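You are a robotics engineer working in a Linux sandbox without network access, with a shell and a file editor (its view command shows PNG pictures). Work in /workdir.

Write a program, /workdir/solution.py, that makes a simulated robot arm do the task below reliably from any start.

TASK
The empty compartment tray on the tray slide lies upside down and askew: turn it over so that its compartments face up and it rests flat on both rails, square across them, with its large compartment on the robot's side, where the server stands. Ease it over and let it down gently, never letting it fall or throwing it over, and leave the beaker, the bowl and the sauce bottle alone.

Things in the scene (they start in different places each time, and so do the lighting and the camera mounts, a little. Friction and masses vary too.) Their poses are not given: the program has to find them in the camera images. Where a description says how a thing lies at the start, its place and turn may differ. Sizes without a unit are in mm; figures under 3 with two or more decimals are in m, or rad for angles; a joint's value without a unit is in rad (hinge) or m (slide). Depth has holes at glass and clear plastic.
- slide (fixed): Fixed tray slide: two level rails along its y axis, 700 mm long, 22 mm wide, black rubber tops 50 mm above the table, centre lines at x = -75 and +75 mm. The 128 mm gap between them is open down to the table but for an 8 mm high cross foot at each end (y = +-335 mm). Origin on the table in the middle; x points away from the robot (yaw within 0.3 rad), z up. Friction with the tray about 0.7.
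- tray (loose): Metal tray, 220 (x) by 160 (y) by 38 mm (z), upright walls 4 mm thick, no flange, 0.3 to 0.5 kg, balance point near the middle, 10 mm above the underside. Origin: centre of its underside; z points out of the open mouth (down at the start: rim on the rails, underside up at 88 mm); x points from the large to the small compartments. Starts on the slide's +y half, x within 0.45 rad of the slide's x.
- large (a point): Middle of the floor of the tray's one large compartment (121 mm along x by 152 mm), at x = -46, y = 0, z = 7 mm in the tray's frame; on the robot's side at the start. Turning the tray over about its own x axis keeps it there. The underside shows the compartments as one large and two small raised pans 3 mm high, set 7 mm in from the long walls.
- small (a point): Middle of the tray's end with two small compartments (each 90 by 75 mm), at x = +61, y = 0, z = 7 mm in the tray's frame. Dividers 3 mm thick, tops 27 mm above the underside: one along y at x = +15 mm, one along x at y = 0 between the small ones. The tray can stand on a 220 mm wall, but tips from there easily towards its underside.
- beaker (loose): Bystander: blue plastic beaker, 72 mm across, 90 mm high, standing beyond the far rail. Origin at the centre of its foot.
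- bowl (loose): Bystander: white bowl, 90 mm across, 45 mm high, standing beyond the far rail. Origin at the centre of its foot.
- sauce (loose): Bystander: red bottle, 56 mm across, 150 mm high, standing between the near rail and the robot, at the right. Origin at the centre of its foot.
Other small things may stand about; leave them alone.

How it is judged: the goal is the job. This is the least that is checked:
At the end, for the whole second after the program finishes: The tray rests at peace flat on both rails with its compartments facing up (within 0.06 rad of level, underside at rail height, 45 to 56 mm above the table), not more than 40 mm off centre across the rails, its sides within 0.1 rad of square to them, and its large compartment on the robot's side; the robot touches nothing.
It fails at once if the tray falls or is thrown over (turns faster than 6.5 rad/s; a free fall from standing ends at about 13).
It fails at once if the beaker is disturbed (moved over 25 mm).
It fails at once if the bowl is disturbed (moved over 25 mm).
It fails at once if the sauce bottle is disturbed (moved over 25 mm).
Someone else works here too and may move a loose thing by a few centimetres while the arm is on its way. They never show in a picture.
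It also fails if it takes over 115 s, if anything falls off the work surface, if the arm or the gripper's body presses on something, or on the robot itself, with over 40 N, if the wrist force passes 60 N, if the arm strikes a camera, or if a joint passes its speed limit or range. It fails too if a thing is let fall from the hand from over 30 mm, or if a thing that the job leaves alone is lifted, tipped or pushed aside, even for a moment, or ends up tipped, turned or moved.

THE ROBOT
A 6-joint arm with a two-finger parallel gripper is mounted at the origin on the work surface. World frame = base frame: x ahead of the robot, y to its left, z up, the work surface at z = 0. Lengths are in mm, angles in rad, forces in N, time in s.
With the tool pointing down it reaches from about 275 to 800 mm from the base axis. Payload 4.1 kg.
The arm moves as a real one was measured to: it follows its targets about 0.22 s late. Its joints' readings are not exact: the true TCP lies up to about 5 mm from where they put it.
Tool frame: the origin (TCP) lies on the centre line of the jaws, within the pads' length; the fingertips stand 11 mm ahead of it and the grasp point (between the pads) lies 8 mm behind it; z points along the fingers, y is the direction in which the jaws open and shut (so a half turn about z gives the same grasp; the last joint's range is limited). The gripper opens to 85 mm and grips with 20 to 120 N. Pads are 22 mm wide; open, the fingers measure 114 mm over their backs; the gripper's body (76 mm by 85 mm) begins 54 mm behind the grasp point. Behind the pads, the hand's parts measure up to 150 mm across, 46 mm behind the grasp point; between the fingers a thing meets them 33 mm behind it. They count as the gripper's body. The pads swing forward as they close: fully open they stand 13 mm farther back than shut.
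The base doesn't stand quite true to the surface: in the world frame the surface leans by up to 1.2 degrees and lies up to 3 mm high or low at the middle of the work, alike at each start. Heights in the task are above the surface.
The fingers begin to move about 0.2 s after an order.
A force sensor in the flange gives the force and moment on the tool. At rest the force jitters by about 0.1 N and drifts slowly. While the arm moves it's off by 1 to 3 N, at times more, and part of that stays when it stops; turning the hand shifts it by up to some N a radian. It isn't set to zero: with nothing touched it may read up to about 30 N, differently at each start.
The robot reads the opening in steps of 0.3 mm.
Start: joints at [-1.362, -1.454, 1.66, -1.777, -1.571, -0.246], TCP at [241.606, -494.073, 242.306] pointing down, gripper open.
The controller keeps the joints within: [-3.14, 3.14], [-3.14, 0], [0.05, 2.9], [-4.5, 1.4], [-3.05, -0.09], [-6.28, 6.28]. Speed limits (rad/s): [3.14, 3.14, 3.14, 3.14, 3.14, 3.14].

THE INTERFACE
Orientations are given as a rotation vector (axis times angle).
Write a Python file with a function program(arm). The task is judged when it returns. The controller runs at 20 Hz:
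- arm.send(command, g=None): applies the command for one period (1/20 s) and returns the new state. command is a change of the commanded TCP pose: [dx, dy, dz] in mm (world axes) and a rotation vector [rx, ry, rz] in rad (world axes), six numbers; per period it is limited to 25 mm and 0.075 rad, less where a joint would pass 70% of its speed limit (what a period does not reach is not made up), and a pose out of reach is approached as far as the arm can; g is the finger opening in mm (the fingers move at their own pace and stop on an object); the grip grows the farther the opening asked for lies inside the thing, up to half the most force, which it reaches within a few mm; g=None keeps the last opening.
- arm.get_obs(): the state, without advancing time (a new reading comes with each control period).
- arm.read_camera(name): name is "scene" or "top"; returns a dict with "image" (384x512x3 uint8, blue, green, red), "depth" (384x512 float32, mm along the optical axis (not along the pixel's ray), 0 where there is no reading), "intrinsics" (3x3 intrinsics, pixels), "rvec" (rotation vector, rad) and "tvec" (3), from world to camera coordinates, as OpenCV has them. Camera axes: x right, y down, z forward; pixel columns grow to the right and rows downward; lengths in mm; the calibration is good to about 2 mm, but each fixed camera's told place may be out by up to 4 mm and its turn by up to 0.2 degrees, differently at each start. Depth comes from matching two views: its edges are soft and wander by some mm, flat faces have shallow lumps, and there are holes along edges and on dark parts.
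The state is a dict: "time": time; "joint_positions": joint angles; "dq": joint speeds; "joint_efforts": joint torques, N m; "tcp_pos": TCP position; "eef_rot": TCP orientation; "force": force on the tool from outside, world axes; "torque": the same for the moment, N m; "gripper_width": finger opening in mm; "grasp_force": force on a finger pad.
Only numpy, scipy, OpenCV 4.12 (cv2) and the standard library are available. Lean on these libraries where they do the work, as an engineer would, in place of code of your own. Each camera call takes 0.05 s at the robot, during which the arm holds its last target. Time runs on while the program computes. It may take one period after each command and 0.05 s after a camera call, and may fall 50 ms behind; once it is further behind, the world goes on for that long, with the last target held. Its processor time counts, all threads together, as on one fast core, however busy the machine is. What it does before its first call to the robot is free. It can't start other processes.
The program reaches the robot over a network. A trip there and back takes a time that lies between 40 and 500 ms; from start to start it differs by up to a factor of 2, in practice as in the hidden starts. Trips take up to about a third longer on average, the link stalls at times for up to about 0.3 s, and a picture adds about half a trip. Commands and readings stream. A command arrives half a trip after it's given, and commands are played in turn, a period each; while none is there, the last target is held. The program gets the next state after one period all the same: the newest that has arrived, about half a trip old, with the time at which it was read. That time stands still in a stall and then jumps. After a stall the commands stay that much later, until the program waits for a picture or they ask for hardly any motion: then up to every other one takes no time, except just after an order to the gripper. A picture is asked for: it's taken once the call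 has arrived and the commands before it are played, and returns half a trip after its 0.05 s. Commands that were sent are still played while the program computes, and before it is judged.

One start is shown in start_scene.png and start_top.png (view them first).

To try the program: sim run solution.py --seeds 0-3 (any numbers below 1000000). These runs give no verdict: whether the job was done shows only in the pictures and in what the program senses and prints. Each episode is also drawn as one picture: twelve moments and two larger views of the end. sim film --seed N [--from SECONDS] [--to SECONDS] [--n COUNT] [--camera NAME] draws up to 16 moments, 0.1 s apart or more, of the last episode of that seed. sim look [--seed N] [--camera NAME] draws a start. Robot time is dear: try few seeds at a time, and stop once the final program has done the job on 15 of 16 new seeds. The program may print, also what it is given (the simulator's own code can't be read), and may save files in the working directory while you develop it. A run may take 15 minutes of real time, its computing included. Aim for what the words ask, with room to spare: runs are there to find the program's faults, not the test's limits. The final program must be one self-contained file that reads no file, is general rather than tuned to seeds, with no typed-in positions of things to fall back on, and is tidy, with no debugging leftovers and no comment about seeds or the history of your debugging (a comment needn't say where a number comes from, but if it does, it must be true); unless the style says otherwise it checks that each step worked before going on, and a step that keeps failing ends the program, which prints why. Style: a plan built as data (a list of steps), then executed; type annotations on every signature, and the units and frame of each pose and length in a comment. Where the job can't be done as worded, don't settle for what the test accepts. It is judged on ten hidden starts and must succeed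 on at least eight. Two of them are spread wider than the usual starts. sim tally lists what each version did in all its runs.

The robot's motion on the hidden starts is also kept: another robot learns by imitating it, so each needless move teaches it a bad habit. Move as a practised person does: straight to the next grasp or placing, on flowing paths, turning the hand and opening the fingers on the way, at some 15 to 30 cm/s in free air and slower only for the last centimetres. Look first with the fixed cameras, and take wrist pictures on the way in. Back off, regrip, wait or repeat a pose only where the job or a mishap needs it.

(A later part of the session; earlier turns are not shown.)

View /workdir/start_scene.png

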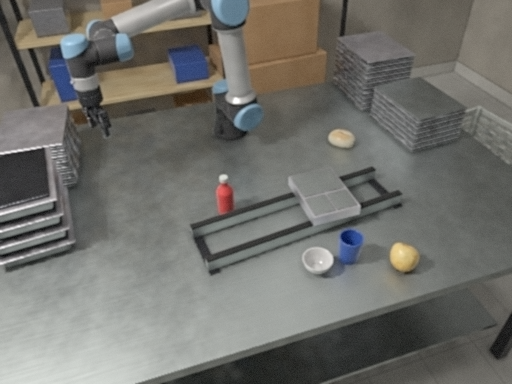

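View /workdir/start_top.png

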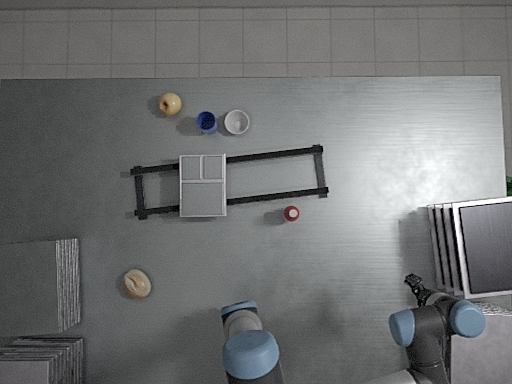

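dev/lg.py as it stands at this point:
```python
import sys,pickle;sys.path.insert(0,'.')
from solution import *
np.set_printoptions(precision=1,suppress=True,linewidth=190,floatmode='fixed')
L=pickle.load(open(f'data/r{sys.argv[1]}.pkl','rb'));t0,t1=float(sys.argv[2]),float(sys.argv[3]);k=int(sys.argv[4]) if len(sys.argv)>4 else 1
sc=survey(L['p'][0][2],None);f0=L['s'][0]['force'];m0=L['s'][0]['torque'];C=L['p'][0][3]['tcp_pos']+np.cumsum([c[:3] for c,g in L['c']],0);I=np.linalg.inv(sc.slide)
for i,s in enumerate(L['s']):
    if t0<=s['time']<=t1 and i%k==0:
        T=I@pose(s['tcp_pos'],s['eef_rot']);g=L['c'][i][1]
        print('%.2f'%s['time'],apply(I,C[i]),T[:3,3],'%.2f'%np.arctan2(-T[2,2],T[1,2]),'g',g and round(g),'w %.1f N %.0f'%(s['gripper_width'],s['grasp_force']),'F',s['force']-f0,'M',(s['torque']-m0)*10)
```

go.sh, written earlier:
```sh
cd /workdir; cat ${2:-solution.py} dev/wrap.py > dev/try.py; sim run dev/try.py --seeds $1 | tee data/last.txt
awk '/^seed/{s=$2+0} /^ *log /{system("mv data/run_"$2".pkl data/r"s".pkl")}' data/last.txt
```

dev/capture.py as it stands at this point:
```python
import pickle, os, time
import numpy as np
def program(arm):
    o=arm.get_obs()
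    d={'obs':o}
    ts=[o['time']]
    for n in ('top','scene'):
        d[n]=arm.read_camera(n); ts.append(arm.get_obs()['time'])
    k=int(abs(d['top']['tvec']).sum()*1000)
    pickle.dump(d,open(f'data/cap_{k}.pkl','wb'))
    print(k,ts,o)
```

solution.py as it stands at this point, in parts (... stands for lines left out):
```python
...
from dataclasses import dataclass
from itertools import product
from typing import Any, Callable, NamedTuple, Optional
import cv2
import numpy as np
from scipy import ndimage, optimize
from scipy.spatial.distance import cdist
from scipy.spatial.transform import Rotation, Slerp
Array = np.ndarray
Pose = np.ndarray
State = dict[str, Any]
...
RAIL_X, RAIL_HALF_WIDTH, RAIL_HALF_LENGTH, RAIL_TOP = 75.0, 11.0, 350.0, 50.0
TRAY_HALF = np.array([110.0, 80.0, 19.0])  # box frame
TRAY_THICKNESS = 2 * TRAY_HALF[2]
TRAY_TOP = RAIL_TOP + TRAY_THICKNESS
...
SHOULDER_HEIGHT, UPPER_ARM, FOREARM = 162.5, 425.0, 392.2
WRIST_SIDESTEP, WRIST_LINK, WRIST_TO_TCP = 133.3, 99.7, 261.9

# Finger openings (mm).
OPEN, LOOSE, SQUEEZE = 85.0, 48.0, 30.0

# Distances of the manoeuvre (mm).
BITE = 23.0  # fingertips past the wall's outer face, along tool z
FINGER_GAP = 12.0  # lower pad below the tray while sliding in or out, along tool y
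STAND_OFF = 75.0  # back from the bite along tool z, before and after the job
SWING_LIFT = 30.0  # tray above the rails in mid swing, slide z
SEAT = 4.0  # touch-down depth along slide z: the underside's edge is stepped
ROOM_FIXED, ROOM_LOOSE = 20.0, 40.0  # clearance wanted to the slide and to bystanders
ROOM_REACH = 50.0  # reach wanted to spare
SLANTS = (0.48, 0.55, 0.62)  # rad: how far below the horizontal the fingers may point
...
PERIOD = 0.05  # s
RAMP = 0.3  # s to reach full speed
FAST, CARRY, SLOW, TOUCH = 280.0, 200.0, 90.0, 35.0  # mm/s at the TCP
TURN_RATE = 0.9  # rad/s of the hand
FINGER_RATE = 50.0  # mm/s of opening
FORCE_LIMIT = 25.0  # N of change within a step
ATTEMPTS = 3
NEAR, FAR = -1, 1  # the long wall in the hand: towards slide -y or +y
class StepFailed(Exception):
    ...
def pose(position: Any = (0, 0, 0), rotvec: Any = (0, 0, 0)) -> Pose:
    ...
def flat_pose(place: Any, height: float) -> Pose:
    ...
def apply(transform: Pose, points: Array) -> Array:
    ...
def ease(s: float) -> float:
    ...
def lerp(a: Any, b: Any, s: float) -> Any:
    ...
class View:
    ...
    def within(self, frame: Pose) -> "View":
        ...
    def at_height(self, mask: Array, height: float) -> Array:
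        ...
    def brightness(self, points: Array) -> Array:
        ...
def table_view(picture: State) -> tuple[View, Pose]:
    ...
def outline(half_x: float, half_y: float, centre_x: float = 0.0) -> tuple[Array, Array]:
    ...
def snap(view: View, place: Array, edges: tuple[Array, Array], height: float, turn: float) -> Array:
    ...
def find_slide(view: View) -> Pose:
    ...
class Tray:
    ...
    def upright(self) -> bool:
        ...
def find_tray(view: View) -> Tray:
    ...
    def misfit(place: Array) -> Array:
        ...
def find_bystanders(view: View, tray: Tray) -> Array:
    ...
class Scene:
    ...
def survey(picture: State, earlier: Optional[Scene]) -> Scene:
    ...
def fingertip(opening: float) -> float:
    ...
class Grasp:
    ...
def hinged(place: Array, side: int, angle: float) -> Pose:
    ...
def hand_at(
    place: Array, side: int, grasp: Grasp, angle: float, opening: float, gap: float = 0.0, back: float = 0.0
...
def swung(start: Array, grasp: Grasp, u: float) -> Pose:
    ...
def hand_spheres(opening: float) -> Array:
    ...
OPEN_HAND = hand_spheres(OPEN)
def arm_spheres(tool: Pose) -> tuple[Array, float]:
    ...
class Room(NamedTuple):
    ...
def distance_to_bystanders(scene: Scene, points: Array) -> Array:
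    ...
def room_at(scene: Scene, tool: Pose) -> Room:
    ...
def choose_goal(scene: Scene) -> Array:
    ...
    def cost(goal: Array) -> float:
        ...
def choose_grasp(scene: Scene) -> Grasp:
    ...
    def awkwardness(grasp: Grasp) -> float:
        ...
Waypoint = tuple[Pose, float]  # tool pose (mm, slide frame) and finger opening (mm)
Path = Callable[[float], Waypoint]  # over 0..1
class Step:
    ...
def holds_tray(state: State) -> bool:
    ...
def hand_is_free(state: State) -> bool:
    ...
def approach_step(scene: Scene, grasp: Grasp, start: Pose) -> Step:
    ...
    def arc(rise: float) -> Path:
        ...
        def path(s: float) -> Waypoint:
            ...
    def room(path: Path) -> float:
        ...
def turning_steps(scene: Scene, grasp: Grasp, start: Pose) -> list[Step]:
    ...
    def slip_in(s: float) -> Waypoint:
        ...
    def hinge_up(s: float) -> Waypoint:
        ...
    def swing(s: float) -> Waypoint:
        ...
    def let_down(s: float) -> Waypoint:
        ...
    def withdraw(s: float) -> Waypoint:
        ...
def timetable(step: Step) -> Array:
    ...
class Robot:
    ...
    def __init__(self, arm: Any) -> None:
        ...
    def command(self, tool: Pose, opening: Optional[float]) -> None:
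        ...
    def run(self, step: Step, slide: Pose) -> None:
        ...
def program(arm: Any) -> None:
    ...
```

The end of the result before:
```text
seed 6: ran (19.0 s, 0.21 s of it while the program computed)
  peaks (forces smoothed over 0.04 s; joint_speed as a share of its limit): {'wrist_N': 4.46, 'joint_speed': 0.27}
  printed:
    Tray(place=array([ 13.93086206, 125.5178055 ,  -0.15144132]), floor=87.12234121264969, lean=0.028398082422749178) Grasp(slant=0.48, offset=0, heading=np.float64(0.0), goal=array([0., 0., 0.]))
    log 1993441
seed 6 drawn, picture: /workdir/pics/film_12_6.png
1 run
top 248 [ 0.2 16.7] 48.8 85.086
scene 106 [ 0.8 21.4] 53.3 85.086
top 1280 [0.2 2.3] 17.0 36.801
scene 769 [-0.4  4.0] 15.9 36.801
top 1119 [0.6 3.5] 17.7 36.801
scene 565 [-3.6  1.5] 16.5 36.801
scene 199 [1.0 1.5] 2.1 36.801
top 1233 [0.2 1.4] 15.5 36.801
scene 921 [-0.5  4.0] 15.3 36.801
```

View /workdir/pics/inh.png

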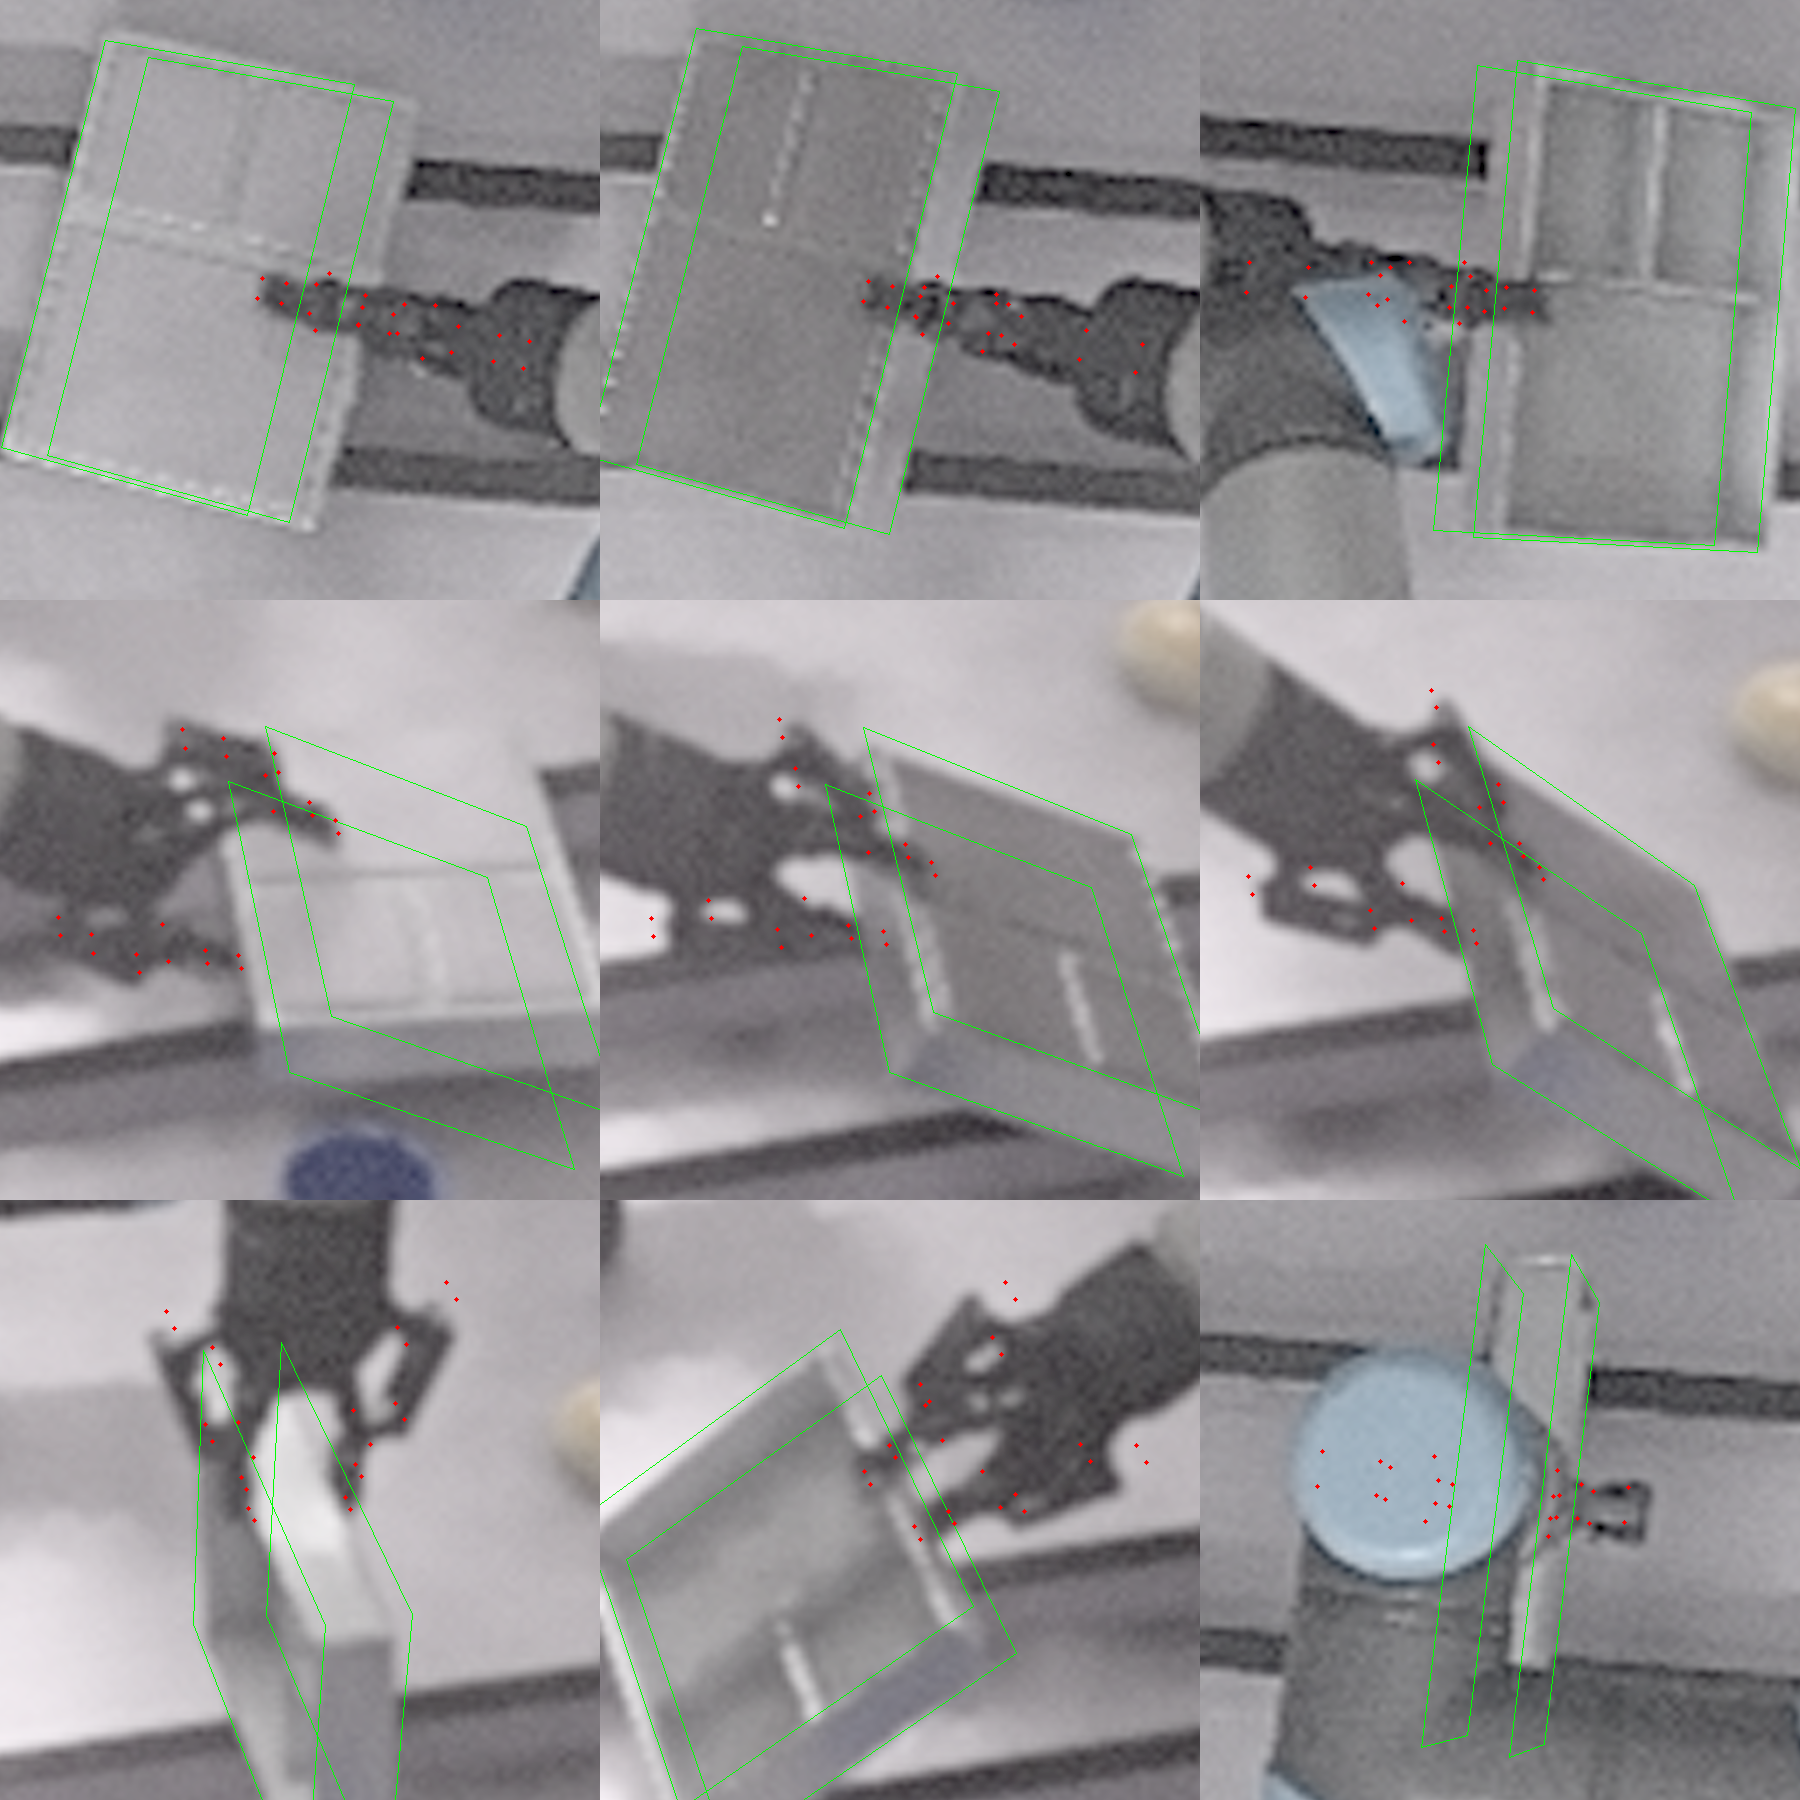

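```bash
cd /workdir; sed -i 's/^BITE = 23.0/BITE = 26.0/' solution.py; python3 - <<'E'
s=open('solution.py').read()
s+='''

def program(arm):
    robot = Robot(arm)
    scene = survey(arm.read_camera("top"), None)
    grasp = choose_grasp(scene)
    print(scene.tray.place)
    robot.run(approach_step(scene, grasp, np.linalg.inv(scene.slide) @ robot.target), scene.slide)
    scene = survey(arm.read_camera("top"), scene)
    grasp = choose_grasp(scene)
    print(scene.tray, grasp)
    I=np.linalg.inv(scene.slide)
    def wait(n):
        for _ in range(n): robot.command(robot.target, None)
    st = turning_steps(scene, grasp, I @ robot.target)
    robot.run(st[0], scene.slide); wait(6); arm.read_camera("top")
    robot.run(st[1], scene.slide)
    robot.run(Step('s',lambda s:(pose((0,0,24*ease(s)))@st[2].path(s)[0],SQUEEZE),200,35,holds_tray),scene.slide); wait(12)
    arm.read_camera("top")
    end=st[2].path(1)[0]; m0=robot.state['torque']; z=24; zc=None
    while z>-10:
        z-=.5; robot.command(scene.slide@pose((0,0,z))@end,None)
        if np.linalg.norm(robot.state['torque']-m0)>.35:
            zc=apply(I,robot.state['tcp_pos'])[2]-end[2,3]; break
    print('contact above nominal box model',zc-SEAT,'t',robot.state['time'])
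    robot.command(scene.slide@pose((0,0,zc+5))@end,None); wait(10)
    print('relax',robot.state['time'])
    for g in np.arange(30,44,.4): robot.command(robot.target,g)
    robot.run(Step('s',lambda s:(pose((0,0,(zc+5)*(1-s)))@st[3].path(lerp(.15,1,s))[0],st[3].path(lerp(.15,1,s))[1]),70,35,hand_is_free),scene.slide)
    robot.run(st[4], scene.slide); wait(4)
    print(survey(arm.read_camera("top"), scene).tray)
'''
open('dev/exp.py','w').write(s)
E
bash dev/go.sh 3-5 dev/exp.py;bash dev/go.sh 9 dev/exp.py
```

```text
seed 3: ran (20.96 s, 0.42 s of it while the program computed)
  peaks (forces smoothed over 0.04 s; joint_speed as a share of its limit): {'wrist_N': 12.82, 'joint_speed': 0.26}
  printed:
    [-11.25275624 103.60985088  -0.30681781]
    Tray(place=array([-10.93607743, 103.18450556,  -0.30525142]), floor=86.65437016845759, lean=0.015580563465630972) Grasp(slant=0.48, offset=16, heading=np.float64(0.19999999999999996), goal=array([0., 0., 0.]))
    contact above nominal box model 8.50087858509437 t 13.6917
    relax 14.2
    Tray(place=array([-2.85957738, -9.29773026, -0.0300156 ]), floor=57.859556201901185, lean=0.03099893066390392)
    log 1963564
seed 4: stopped at 4.03 s: the program stopped with an error, or used up its computing time (4.03 s, 0.17 s of it while the program computed)
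  peaks (forces smoothed over 0.04 s; joint_speed as a share of its limit): {'wrist_N': 1.18, 'joint_speed': 0.17}
  printed:
    Traceback (most recent call last):
      File "/workdir/dev/try.py", line 655, in program
        _inner(w)
        ~~~~~~^^^
      File "/workdir/dev/try.py", line 620, in program
        grasp = choose_grasp(scene)
      File "/workdir/dev/try.py", line 448, in choose_grasp
        raise StepFailed("there is no room for the hand at the tray")
    program.StepFailed: there is no room for the hand at the tray
    [ 3.52540961 94.20199585 -0.28622079]
    log 1973669
seed 5: ran (21.09 s, 0.78 s of it while the program computed)
  peaks (forces smoothed over 0.04 s; joint_speed as a share of its limit): {'wrist_N': 17.87, 'joint_speed': 0.25}
  printed:
    [-13.02074331  95.20718464  -0.4122302 ]
    Tray(place=array([-13.42866844,  95.12700003,  -0.41271958]), floor=87.49974823794572, lean=0.013928436702667546) Grasp(slant=0.48, offset=16, heading=np.float64(0.3), goal=array([0., 0., 0.]))
    contact above nominal box model 7.325611798832028 t 13.9417
    relax 14.5333
    Tray(place=array([ 2.60632237, -2.96735717, -0.01465047]), floor=57.90773920981128, lean=0.0284244353890295)
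    log 1955143
seed 3 drawn, picture: /workdir/pics/film_15_3.png
seed 4 drawn, picture: /workdir/pics/film_15_4.png
seed 5 drawn, picture: /workdir/pics/film_15_5.png
3 run
seed 9: ran (21.78 s, 0.79 s of it while the program computed)
  peaks (forces smoothed over 0.04 s; joint_speed as a share of its limit): {'wrist_N': 10.25, 'joint_speed': 0.33}
  printed:
    [  7.45650105 161.14298609   0.37447216]
    Tray(place=array([  7.47859899, 160.38755004,   0.36989461]), floor=87.24248912785447, lean=0.011550434912081263) Grasp(slant=0.48, offset=-16, heading=np.float64(-0.2), goal=array([0., 0., 0.]))
    contact above nominal box model 8.988609770296705 t 14.5
    relax 15.0583
    Tray(place=array([-0.7193771 , -5.90371271, -0.02772941]), floor=56.524067829140314, lean=0.007818204922380334)
    log 1968349
seed 9 drawn, picture: /workdir/pics/film_16_9.png
1 run
```

View /workdir/pics/film_15_5.png

```bash
cd /workdir; python3 dev/lg.py 5 12.5 19.5 2; python3 dev/lg.py 5 4.5 8.5 2; cat > dev/o3.py <<'E'
import sys,pickle;sys.path.insert(0,'.')
from solution import *
np.set_printoptions(precision=1,suppress=True,linewidth=190,floatmode='fixed')
rows=[]
for s in (4,3,5,9):
  L=pickle.load(open(f'data/r{s}.pkl','rb'));sc=survey(L['p'][0][2],None);row=[]
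  for k in (1,2,3,4):
    i,n,p,o=L['p'][min(k,len(L['p'])-1)];v,tb=table_view(p);vs=v.within(sc.slide);T=pose(o['tcp_pos'],o['eef_rot'])
    Z=4;im=cv2.resize(p['image'],None,fx=Z,fy=Z,interpolation=cv2.INTER_CUBIC);im=(255*(im/255.)**.7).astype('u1')
    def pr(P):
        x=P@v.projection[:,:3].T+v.projection[:,3];return ((x[:,:2]/x[:,2:]+.5)*Z).astype('i4')
    for c in pr(apply(T,hand_spheres(o['gripper_width'])[:8,:3])): cv2.circle(im,tuple(map(int,c)),1,(0,0,255),-1)
    if k in(1,4):
        s2=survey(p,sc);sq=np.array([[1,1],[1,-1],[-1,-1],[-1,1.]])*[110,80]
        cv2.polylines(im,[pr(apply(sc.slide@flat_pose(s2.tray.place,87),np.c_[sq,[0]*4]))],True,(0,255,0),1)
        for c in pr(apply(sc.slide,s2.bystanders)): cv2.circle(im,tuple(map(int,c)),1,(0,255,255),-1)
    u,w=pr(T[None,:3,3])[0];row.append(im[w-220:w+220,u-250:u+250])
  rows.append(np.hstack(row))
cv2.imwrite('pics/o3.png',np.vstack(rows))
E
python3 dev/o3.py
```

View /workdir/pics/o3.png

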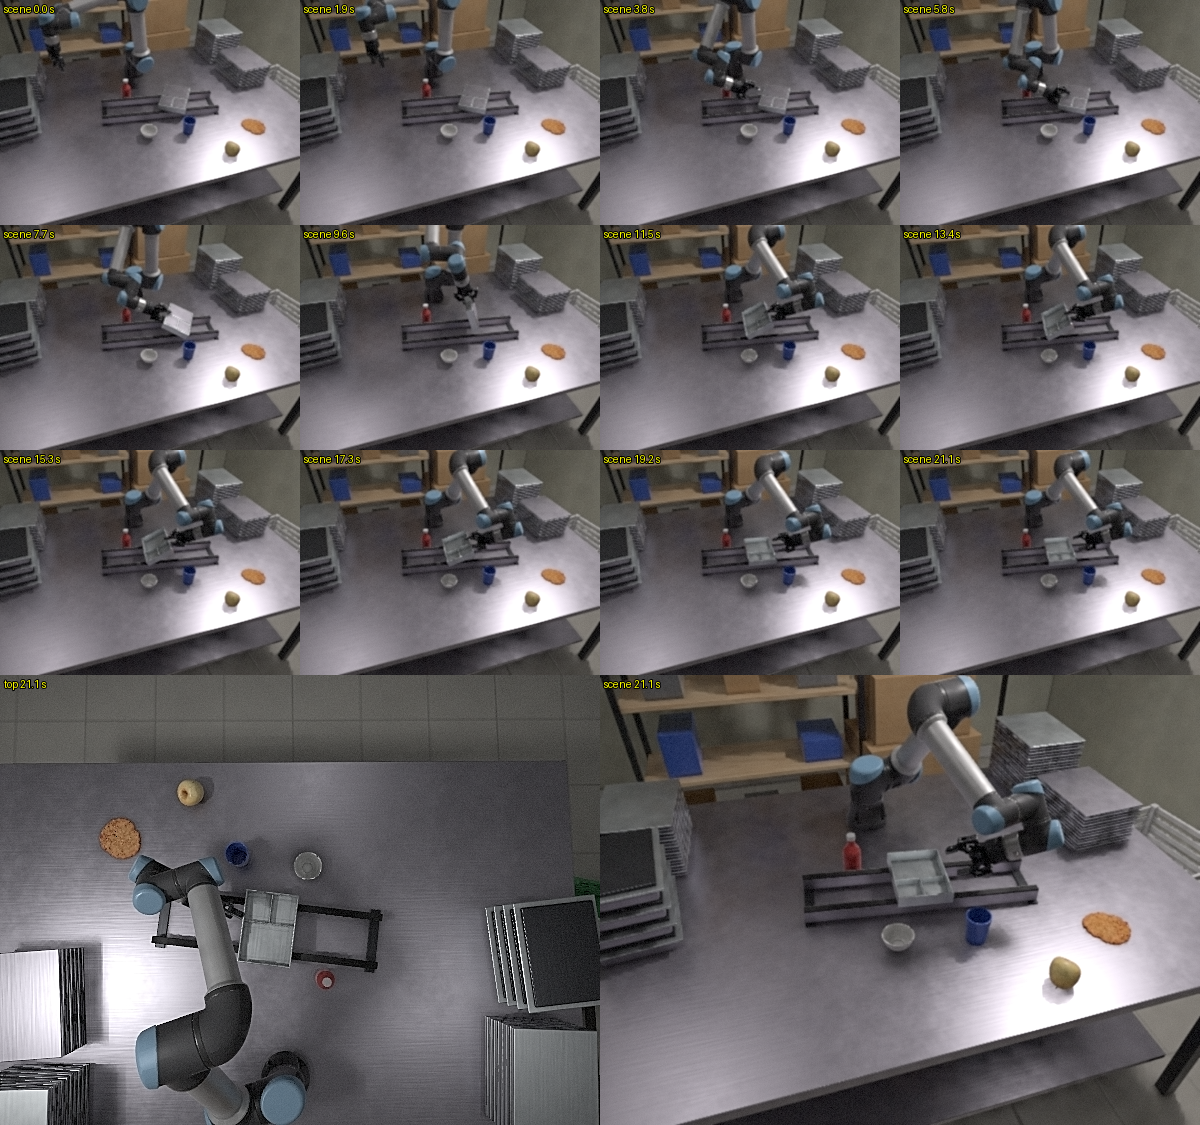

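```text
12.56 [ 11.1  39.1 149.5] [ 11.1  39.2 153.2] 2.66 g None w 36.5 N 63 F [ 0.7  4.7 -8.1] M [ 28.2 -14.6   4.9]
12.67 [ 11.1  39.1 148.5] [ 11.1  39.2 152.8] 2.66 g None w 36.5 N 63 F [ 0.7  4.2 -7.8] M [ 28.2 -14.7   4.9]
12.75 [ 11.1  39.1 147.5] [ 11.0  39.2 152.3] 2.66 g None w 36.5 N 63 F [ 0.8  4.7 -7.9] M [ 28.3 -14.5   4.8]
12.85 [ 11.1  39.1 146.5] [ 11.0  39.2 151.4] 2.66 g None w 36.5 N 63 F [ 0.9  4.7 -7.7] M [ 28.3 -14.6   4.8]
12.96 [ 11.1  39.1 145.5] [ 11.1  39.2 150.4] 2.66 g None w 36.5 N 63 F [ 1.3  4.4 -8.0] M [ 28.3 -14.8   5.1]
13.06 [ 11.1  39.1 144.5] [ 11.0  39.2 149.4] 2.66 g None w 36.5 N 63 F [ 1.2  4.7 -8.1] M [ 28.3 -15.0   4.9]
13.17 [ 11.1  39.1 143.5] [ 11.0  39.2 148.4] 2.66 g None w 36.5 N 63 F [ 1.0  4.5 -8.3] M [ 28.3 -14.9   5.1]
13.26 [ 11.1  39.1 142.5] [ 11.0  39.2 147.5] 2.66 g None w 36.5 N 63 F [ 1.0  4.5 -8.4] M [ 28.3 -14.9   5.1]
13.37 [ 11.1  39.1 141.5] [ 11.0  39.2 146.4] 2.66 g None w 36.5 N 63 F [ 1.6  4.4 -8.3] M [ 28.2 -15.2   5.2]
13.43 [ 11.1  39.1 140.5] [ 11.1  39.2 145.8] 2.66 g None w 36.5 N 63 F [ 1.1  4.2 -8.1] M [ 28.1 -14.9   5.2]
13.57 [ 11.1  39.1 139.5] [ 11.0  39.2 144.4] 2.66 g None w 36.5 N 63 F [ 0.9  4.6 -8.0] M [ 28.3 -14.9   5.1]
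13.64 [ 11.1  39.1 138.5] [ 11.1  39.2 143.7] 2.66 g None w 36.5 N 63 F [ 1.2  4.4 -8.1] M [ 28.2 -15.0   5.2]
13.75 [ 11.1  39.1 137.5] [ 11.0  39.2 142.6] 2.66 g None w 36.5 N 63 F [ 1.5  4.2 -8.2] M [ 28.1 -15.1   5.2]
13.85 [ 11.1  39.1 136.5] [ 11.0  39.2 141.6] 2.66 g None w 36.5 N 63 F [ 1.3  4.5 -8.1] M [ 28.1 -15.0   5.1]
13.89 [ 11.1  39.1 135.5] [ 11.0  39.2 141.2] 2.66 g None w 36.5 N 63 F [ 1.1  5.0 -7.1] M [ 26.0 -14.1   4.1]
14.03 [ 11.1  39.1 145.8] [ 11.0  39.3 140.0] 2.66 g None w 36.5 N 62 F [ 0.1  7.5 -2.5] M [16.9 -9.6 -0.2]
14.17 [ 11.1  39.1 145.8] [ 11.0  39.4 138.9] 2.66 g None w 36.5 N 60 F [-0.9 10.4  1.6] M [ 8.1 -5.5 -4.7]
14.27 [ 11.1  39.1 145.8] [ 11.0  39.4 138.1] 2.66 g None w 36.5 N 60 F [-1.2 12.2  4.6] M [ 1.2 -2.4 -8.1]
14.35 [ 11.1  39.1 145.8] [ 11.0  39.6 137.4] 2.66 g None w 36.5 N 59 F [-2.6 15.9  8.1] M [ -4.7   2.1 -14.2]
14.43 [ 11.1  39.1 145.8] [ 10.9  39.6 137.6] 2.66 g None w 36.5 N 59 F [-1.2 11.6  3.7] M [-0.9 -3.6 -6.7]
14.53 [ 11.1  39.1 145.8] [ 11.2  39.2 140.8] 2.66 g None w 36.5 N 62 F [ 0.8  4.2 -7.4] M [ 24.6 -14.7   5.6]
14.67 [ 11.1  39.1 145.8] [ 11.1  39.2 143.8] 2.66 g 30 w 36.5 N 63 F [ 1.0  4.7 -8.7] M [ 28.4 -14.9   4.6]
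14.76 [ 11.1  39.1 145.8] [ 11.1  39.3 144.7] 2.66 g 31 w 36.5 N 63 F [ 1.1  4.2 -8.3] M [ 28.1 -14.9   5.1]
14.87 [ 11.1  39.1 145.8] [ 11.0  39.2 145.2] 2.66 g 32 w 36.5 N 63 F [ 0.9  4.4 -8.2] M [ 28.3 -14.8   5.0]
14.97 [ 11.1  39.1 145.8] [ 11.0  39.2 145.4] 2.66 g 33 w 36.5 N 63 F [ 0.8  4.6 -8.3] M [ 28.2 -14.8   5.1]
15.07 [ 11.1  39.1 145.8] [ 11.0  39.2 145.5] 2.66 g 34 w 36.5 N 63 F [ 0.6  4.3 -8.4] M [ 28.3 -14.7   4.9]
15.15 [ 11.1  39.1 145.8] [ 11.1  39.2 145.5] 2.66 g 34 w 36.5 N 63 F [ 0.8  4.5 -8.4] M [ 28.4 -14.8   4.9]
15.23 [ 11.1  39.1 145.8] [ 11.0  39.2 145.5] 2.66 g 35 w 36.5 N 63 F [ 0.7  4.6 -8.3] M [ 28.3 -14.5   5.0]
15.26 [ 11.1  39.1 145.8] [ 11.1  39.2 145.5] 2.66 g 36 w 36.5 N 63 F [ 0.5  4.4 -8.4] M [ 28.4 -14.7   4.9]
15.45 [ 11.1  39.1 145.8] [ 11.0  39.2 145.5] 2.66 g 37 w 36.5 N 63 F [ 0.8  4.5 -8.5] M [ 28.3 -14.7   5.0]
15.56 [ 11.1  39.1 145.8] [ 11.1  39.2 145.5] 2.66 g 38 w 36.5 N 63 F [ 0.6  4.7 -8.4] M [ 28.4 -14.6   4.9]
15.65 [ 11.1  39.1 145.8] [ 11.0  39.2 145.5] 2.66 g 38 w 36.5 N 63 F [ 0.8  4.5 -8.5] M [ 28.4 -14.7   4.8]
15.75 [ 11.1  39.1 145.8] [ 11.0  39.2 145.5] 2.66 g 39 w 36.5 N 63 F [ 0.5  4.5 -8.4] M [ 28.5 -14.6   4.9]
15.87 [ 11.1  39.1 145.8] [ 11.0  39.2 145.5] 2.66 g 40 w 36.5 N 63 F [ 0.7  4.5 -8.3] M [ 28.2 -14.8   5.0]
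15.94 [ 11.1  39.1 145.8] [ 11.0  39.2 145.5] 2.66 g 41 w 36.5 N 59 F [ 0.7  4.4 -8.5] M [ 28.3 -14.6   4.9]
16.03 [ 11.1  39.1 145.8] [ 11.0  39.2 145.5] 2.66 g 42 w 37.1 N 42 F [ 0.6  4.5 -8.0] M [ 27.1 -13.9   4.8]
16.15 [ 11.1  39.1 145.8] [ 11.0  39.2 145.5] 2.66 g 42 w 38.1 N 17 F [ 0.6  4.3 -8.4] M [ 28.8 -15.0   4.8]
16.24 [ 11.1  39.1 145.8] [ 11.0  39.2 145.5] 2.66 g 43 w 38.6 N 4 F [ 0.9  4.2 -8.1] M [ 26.0 -13.9   5.0]
16.37 [ 10.9  37.3 148.4] [ 11.1  39.2 145.6] 2.66 g 44 w 39.7 N 1 F [ 0.8  4.3 -7.0] M [ 22.7 -12.5   5.0]
16.45 [ 10.8  37.6 146.9] [ 11.1  39.2 145.6] 2.66 g 45 w 40.5 N 1 F [ 0.9  4.1 -7.0] M [ 22.3 -12.4   5.1]
16.56 [ 10.6  38.6 142.3] [ 11.1  39.2 145.6] 2.66 g 50 w 41.2 N 1 F [ 0.9  3.9 -7.1] M [ 22.3 -12.3   5.0]
16.62 [ 10.4  40.0 135.6] [ 11.1  39.2 145.6] 2.66 g 54 w 41.5 N 1 F [ 0.5  4.1 -7.3] M [ 22.7 -12.6   4.9]
16.69 [ 10.1  41.0 128.7] [ 11.0  39.2 145.6] 2.66 g 58 w 42.3 N 1 F [ 0.6  4.3 -7.6] M [ 23.6 -12.8   4.5]
16.87 [  9.8  41.6 121.8] [ 11.0  38.4 146.6] 2.66 g 62 w 43.6 N 1 F [ 0.3  4.3 -6.4] M [ 22.6 -11.9   4.4]
16.96 [  9.5  41.7 114.8] [ 10.9  38.1 146.4] 2.66 g 66 w 44.1 N 1 F [ 0.9  5.7 -5.3] M [ 22.0 -11.2   3.9]
17.06 [  9.2  41.4 107.9] [ 10.7  38.6 143.9] 2.66 g 70 w 47.2 N 1 F [ 1.1  6.1 -4.9] M [ 21.9 -11.0   3.4]
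17.16 [  8.8  40.7 101.0] [ 10.5  39.4 139.1] 2.66 g 74 w 51.4 N 1 F [ 2.1  6.9 -4.9] M [ 23.7 -11.5   3.0]
17.27 [ 8.5 39.6 94.2] [ 10.3  40.4 132.6] 2.66 g 78 w 55.6 N 1 F [ 2.3  6.9 -4.7] M [ 23.2 -11.8   3.5]
17.33 [ 8.1 38.2 87.4] [ 10.1  41.0 128.2] 2.66 g 81 w 58.5 N 1 F [ 1.4  5.1 -3.7] M [ 19.8 -10.5   4.5]
17.47 [ 7.6 36.4 80.7] [  9.8  41.5 119.2] 2.66 g 85 w 63.9 N 1 F [ 1.3  6.2 -6.2] M [ 23.4 -12.0   3.7]
17.57 [ 7.6 37.8 74.1] [  9.4  41.4 112.4] 2.66 g 85 w 67.9 N 1 F [ 1.2  5.8 -5.9] M [ 23.2 -12.1   4.1]
17.66 [ 7.6 40.0 69.1] [  9.1  41.0 106.0] 2.66 g 85 w 71.8 N 1 F [ 0.9  4.5 -6.2] M [ 21.8 -11.8   4.8]
17.75 [ 7.6 41.4 65.8] [ 8.8 40.4 99.7] 2.66 g 85 w 75.4 N 1 F [ 1.6  4.7 -7.5] M [ 21.8 -12.1   5.0]
17.85 [ 7.6 41.9 64.7] [ 8.4 39.2 92.9] 2.66 g 85 w 79.1 N 1 F [ 0.9  3.6 -6.5] M [ 20.7 -11.9   5.4]
17.94 [ 7.7 42.3 64.8] [ 8.1 38.0 86.7] 2.66 g 85 w 82.5 N 1 F [ 0.7  3.6 -6.5] M [ 20.7 -11.5   4.8]
17.99 [ 9.1 46.2 66.8] [ 7.9 37.7 83.4] 2.66 g 85 w 84.3 N 1 F [ 1.8  3.6 -7.1] M [ 21.2 -12.2   5.2]
18.17 [12.4 55.5 71.9] [ 7.7 39.2 73.1] 2.66 g 85 w 85.1 N 0 F [ 0.7  4.3 -4.1] M [18.3 -9.8  4.9]
18.25 [16.0 65.9 78.5] [ 7.7 40.2 69.6] 2.66 g 85 w 85.1 N 0 F [ 1.3  4.4 -4.9] M [ 18.4 -10.4   5.2]
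18.35 [19.1 75.0 87.1] [ 7.6 41.1 66.9] 2.66 g 85 w 85.1 N 0 F [ 1.2  5.0 -4.1] M [18.4 -9.8  4.7]
18.46 [21.4 81.3 98.0] [ 7.8 42.1 65.7] 2.66 g 85 w 85.1 N 0 F [ 1.3  4.4 -4.5] M [ 18.3 -10.1   4.9]
18.55 [ 22.6  84.8 110.3] [ 8.6 44.6 66.5] 2.66 g 85 w 85.1 N 0 F [ 1.1  4.0 -5.1] M [ 18.0 -10.0   5.2]
18.66 [ 23.1  86.2 122.8] [10.9 51.1 69.7] 2.66 g 85 w 85.1 N 0 F [ 0.6  3.4 -5.5] M [ 18.0 -10.2   5.2]
18.77 [ 23.1  86.5 130.9] [14.2 60.1 75.3] 2.66 g 85 w 85.1 N 0 F [ 1.5  3.7 -4.9] M [ 18.1 -10.5   5.4]
18.84 [ 23.2  86.5 132.8] [16.5 66.7 80.6] 2.66 g 85 w 85.1 N 0 F [ 1.1  4.8 -5.1] M [ 18.5 -10.4   5.0]
18.96 [ 23.2  86.5 132.8] [19.5 75.4 91.1] 2.66 g None w 85.1 N 0 F [ 1.1  5.4 -5.3] M [ 18.7 -10.2   5.0]
19.06 [ 23.2  86.5 132.8] [ 21.4  80.6 102.0] 2.66 g None w 85.1 N 0 F [ 0.9  5.0 -5.0] M [ 18.4 -10.3   5.1]
4.50 [-27.0   1.1  90.5] [-28.0 -13.5  97.7] 0.46 g 85 w 85.1 N 0 F [ -4.0 -10.8  -3.4] M [-10.7   3.7   4.6]
4.58 [-26.3  12.7  84.7] [-28.0 -13.4  97.7] 0.46 g 85 w 85.1 N 0 F [ -4.1 -10.9  -3.2] M [-10.8   3.5   4.6]
4.66 [-25.5  24.4  79.0] [-28.0 -13.4  97.7] 0.46 g 85 w 85.1 N 0 F [ -4.0 -10.9  -3.1] M [-10.8   3.6   4.5]
4.80 [-24.8  34.2  74.2] [-27.9 -12.4  97.1] 0.46 g 85 w 85.1 N 0 F [ -4.2 -11.3  -3.8] M [-11.0   3.5   4.4]
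4.88 [-24.2  41.5  70.5] [-27.6  -9.3  95.5] 0.46 g 85 w 85.1 N 0 F [ -5.0 -10.7  -3.8] M [-11.1   3.5   4.9]
5.00 [-23.8  47.0  67.8] [-26.9  -0.8  91.2] 0.46 g 85 w 85.1 N 0 F [ -4.7 -10.6  -3.5] M [-10.8   3.5   4.5]
5.11 [-23.5  51.1  65.8] [-26.1   9.9  85.8] 0.46 g 85 w 85.1 N 0 F [ -3.8 -10.1  -3.7] M [-11.3   3.7   4.5]
5.19 [-23.3  53.1  64.8] [-25.5  18.7  81.5] 0.46 g 85 w 85.1 N 0 F [ -3.9 -10.4  -3.4] M [-10.8   3.6   4.7]
5.30 [-23.3  53.6  64.6] [-24.8  29.2  76.3] 0.46 g 85 w 85.1 N 0 F [ -3.6 -10.8  -4.7] M [-11.6   3.5   4.5]
5.41 [-23.3  53.6  64.6] [-24.3  37.8  72.1] 0.46 g None w 85.1 N 0 F [ -3.7 -10.1  -4.0] M [-11.2   3.6   4.5]
5.52 [-23.3  53.6  64.6] [-23.9  44.5  69.0] 0.46 g None w 85.1 N 0 F [ -4.1 -10.7  -3.9] M [-11.0   3.4   4.5]
5.60 [-23.3  53.6  64.6] [-23.6  48.2  67.2] 0.46 g None w 85.1 N 0 F [ -3.4 -10.9  -4.1] M [-11.0   3.6   4.2]
6.25 [-23.1  54.1  65.7] [-23.3  53.6  64.6] 0.46 g 85 w 85.1 N 0 F [ -3.8 -10.8  -3.7] M [-11.1   3.5   4.6]
6.33 [-22.0  56.4  70.6] [-23.3  53.6  64.6] 0.46 g 85 w 85.1 N 0 F [ -4.0 -10.5  -3.5] M [-11.0   3.5   4.3]
6.41 [-21.4  57.0  77.9] [-23.3  53.6  64.6] 0.46 g 82 w 85.1 N 0 F [ -3.9 -10.7  -3.5] M [-11.1   3.6   4.4]
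6.56 [-21.8  54.8  85.6] [-23.3  53.6  64.7] 0.46 g 77 w 85.1 N 0 F [ -4.1 -11.2  -3.5] M [-11.2   3.6   4.5]
6.62 [-22.0  53.2  93.1] [-23.2  53.8  65.0] 0.46 g 72 w 85.1 N 0 F [ -3.8 -10.8  -4.0] M [-11.5   3.7   4.5]
6.75 [-21.9  52.2 100.5] [-22.7  55.0  67.5] 0.46 g 68 w 85.1 N 0 F [ -3.8 -11.4  -4.1] M [-11.6   3.6   4.4]
6.84 [-21.7  51.9 107.7] [-22.1  56.0  71.6] 0.46 g 63 w 85.1 N 0 F [ -3.9 -10.6  -5.2] M [-12.0   3.5   4.4]
6.94 [-21.2  52.1 114.8] [-21.8  55.8  77.7] 0.46 g 58 w 82.2 N 0 F [-3.9 -9.6 -5.0] M [-11.9   3.5   4.2]
7.06 [-20.6  52.9 121.6] [-21.9  54.5  85.8] 0.46 g 53 w 76.7 N 1 F [ -5.3 -11.7  -7.0] M [-18.8   5.8   6.0]
7.13 [-19.7  54.2 128.2] [-21.9  53.6  91.1] 0.46 g 48 w 72.8 N 1 F [ -4.1 -10.0  -5.8] M [-14.1   3.8   4.0]
7.24 [-19.3  54.6 131.3] [-21.8  52.7  98.7] 0.46 g 43 w 67.9 N 1 F [ -4.1 -10.1  -5.6] M [-14.4   3.9   4.4]
7.34 [-18.9  54.9 133.6] [-21.5  52.2 105.8] 0.46 g 38 w 63.2 N 1 F [ -4.4 -10.3  -5.4] M [-14.6   4.1   4.4]
7.45 [-19.0  54.8 133.5] [-21.1  52.4 113.2] 0.46 g 34 w 57.9 N 1 F [ -4.8 -10.7  -5.6] M [-14.5   4.2   5.3]
7.55 [-19.0  54.8 133.5] [-20.7  52.8 118.7] 0.46 g 31 w 53.2 N 1 F [ -4.8 -10.6  -6.0] M [-15.4   4.4   5.0]
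7.62 [-19.0  54.8 133.5] [-20.3  53.3 122.7] 0.46 g 30 w 51.7 N 1 F [ -5.2 -12.0  -6.3] M [-16.2   5.1   6.1]
7.76 [-19.0  54.8 133.5] [-19.6  54.1 128.5] 0.46 g None w 45.9 N 1 F [ -4.5 -10.9  -5.4] M [-14.8   4.7   5.6]
7.85 [-19.0  54.8 133.5] [-19.3  54.5 131.0] 0.46 g None w 41.0 N 1 F [ -4.9 -11.8  -5.4] M [-14.5   4.6   5.8]
7.96 [-19.0  54.8 133.5] [-19.1  54.7 132.5] 0.46 g None w 37.1 N 46 F [ -4.2 -10.5  -5.5] M [-13.5   4.3   2.4]
8.06 [-18.8  54.6 136.2] [-19.0  54.7 133.0] 0.46 g 30 w 36.5 N 60 F [-3.2 -9.4 -6.4] M [-15.1   4.5   1.1]
8.15 [-17.1  53.1 148.4] [-19.0  54.8 133.2] 0.46 g 30 w 36.5 N 60 F [-3.3 -9.8 -6.6] M [-16.6   4.6   1.3]
8.26 [-14.1  50.6 164.3] [-19.1  54.8 133.3] 0.46 g 30 w 36.5 N 60 F [-3.5 -9.6 -6.7] M [-17.5   4.8   1.5]
8.35 [-11.0  48.5 178.3] [-19.0  54.8 133.3] 0.46 g 30 w 36.5 N 60 F [-3.3 -9.9 -6.9] M [-17.6   4.8   1.5]
8.45 [ -8.1  46.8 190.9] [-19.1  54.8 133.5] 0.46 g 30 w 36.5 N 60 F [-3.5 -9.9 -7.6] M [-20.2   5.5   2.4]
```

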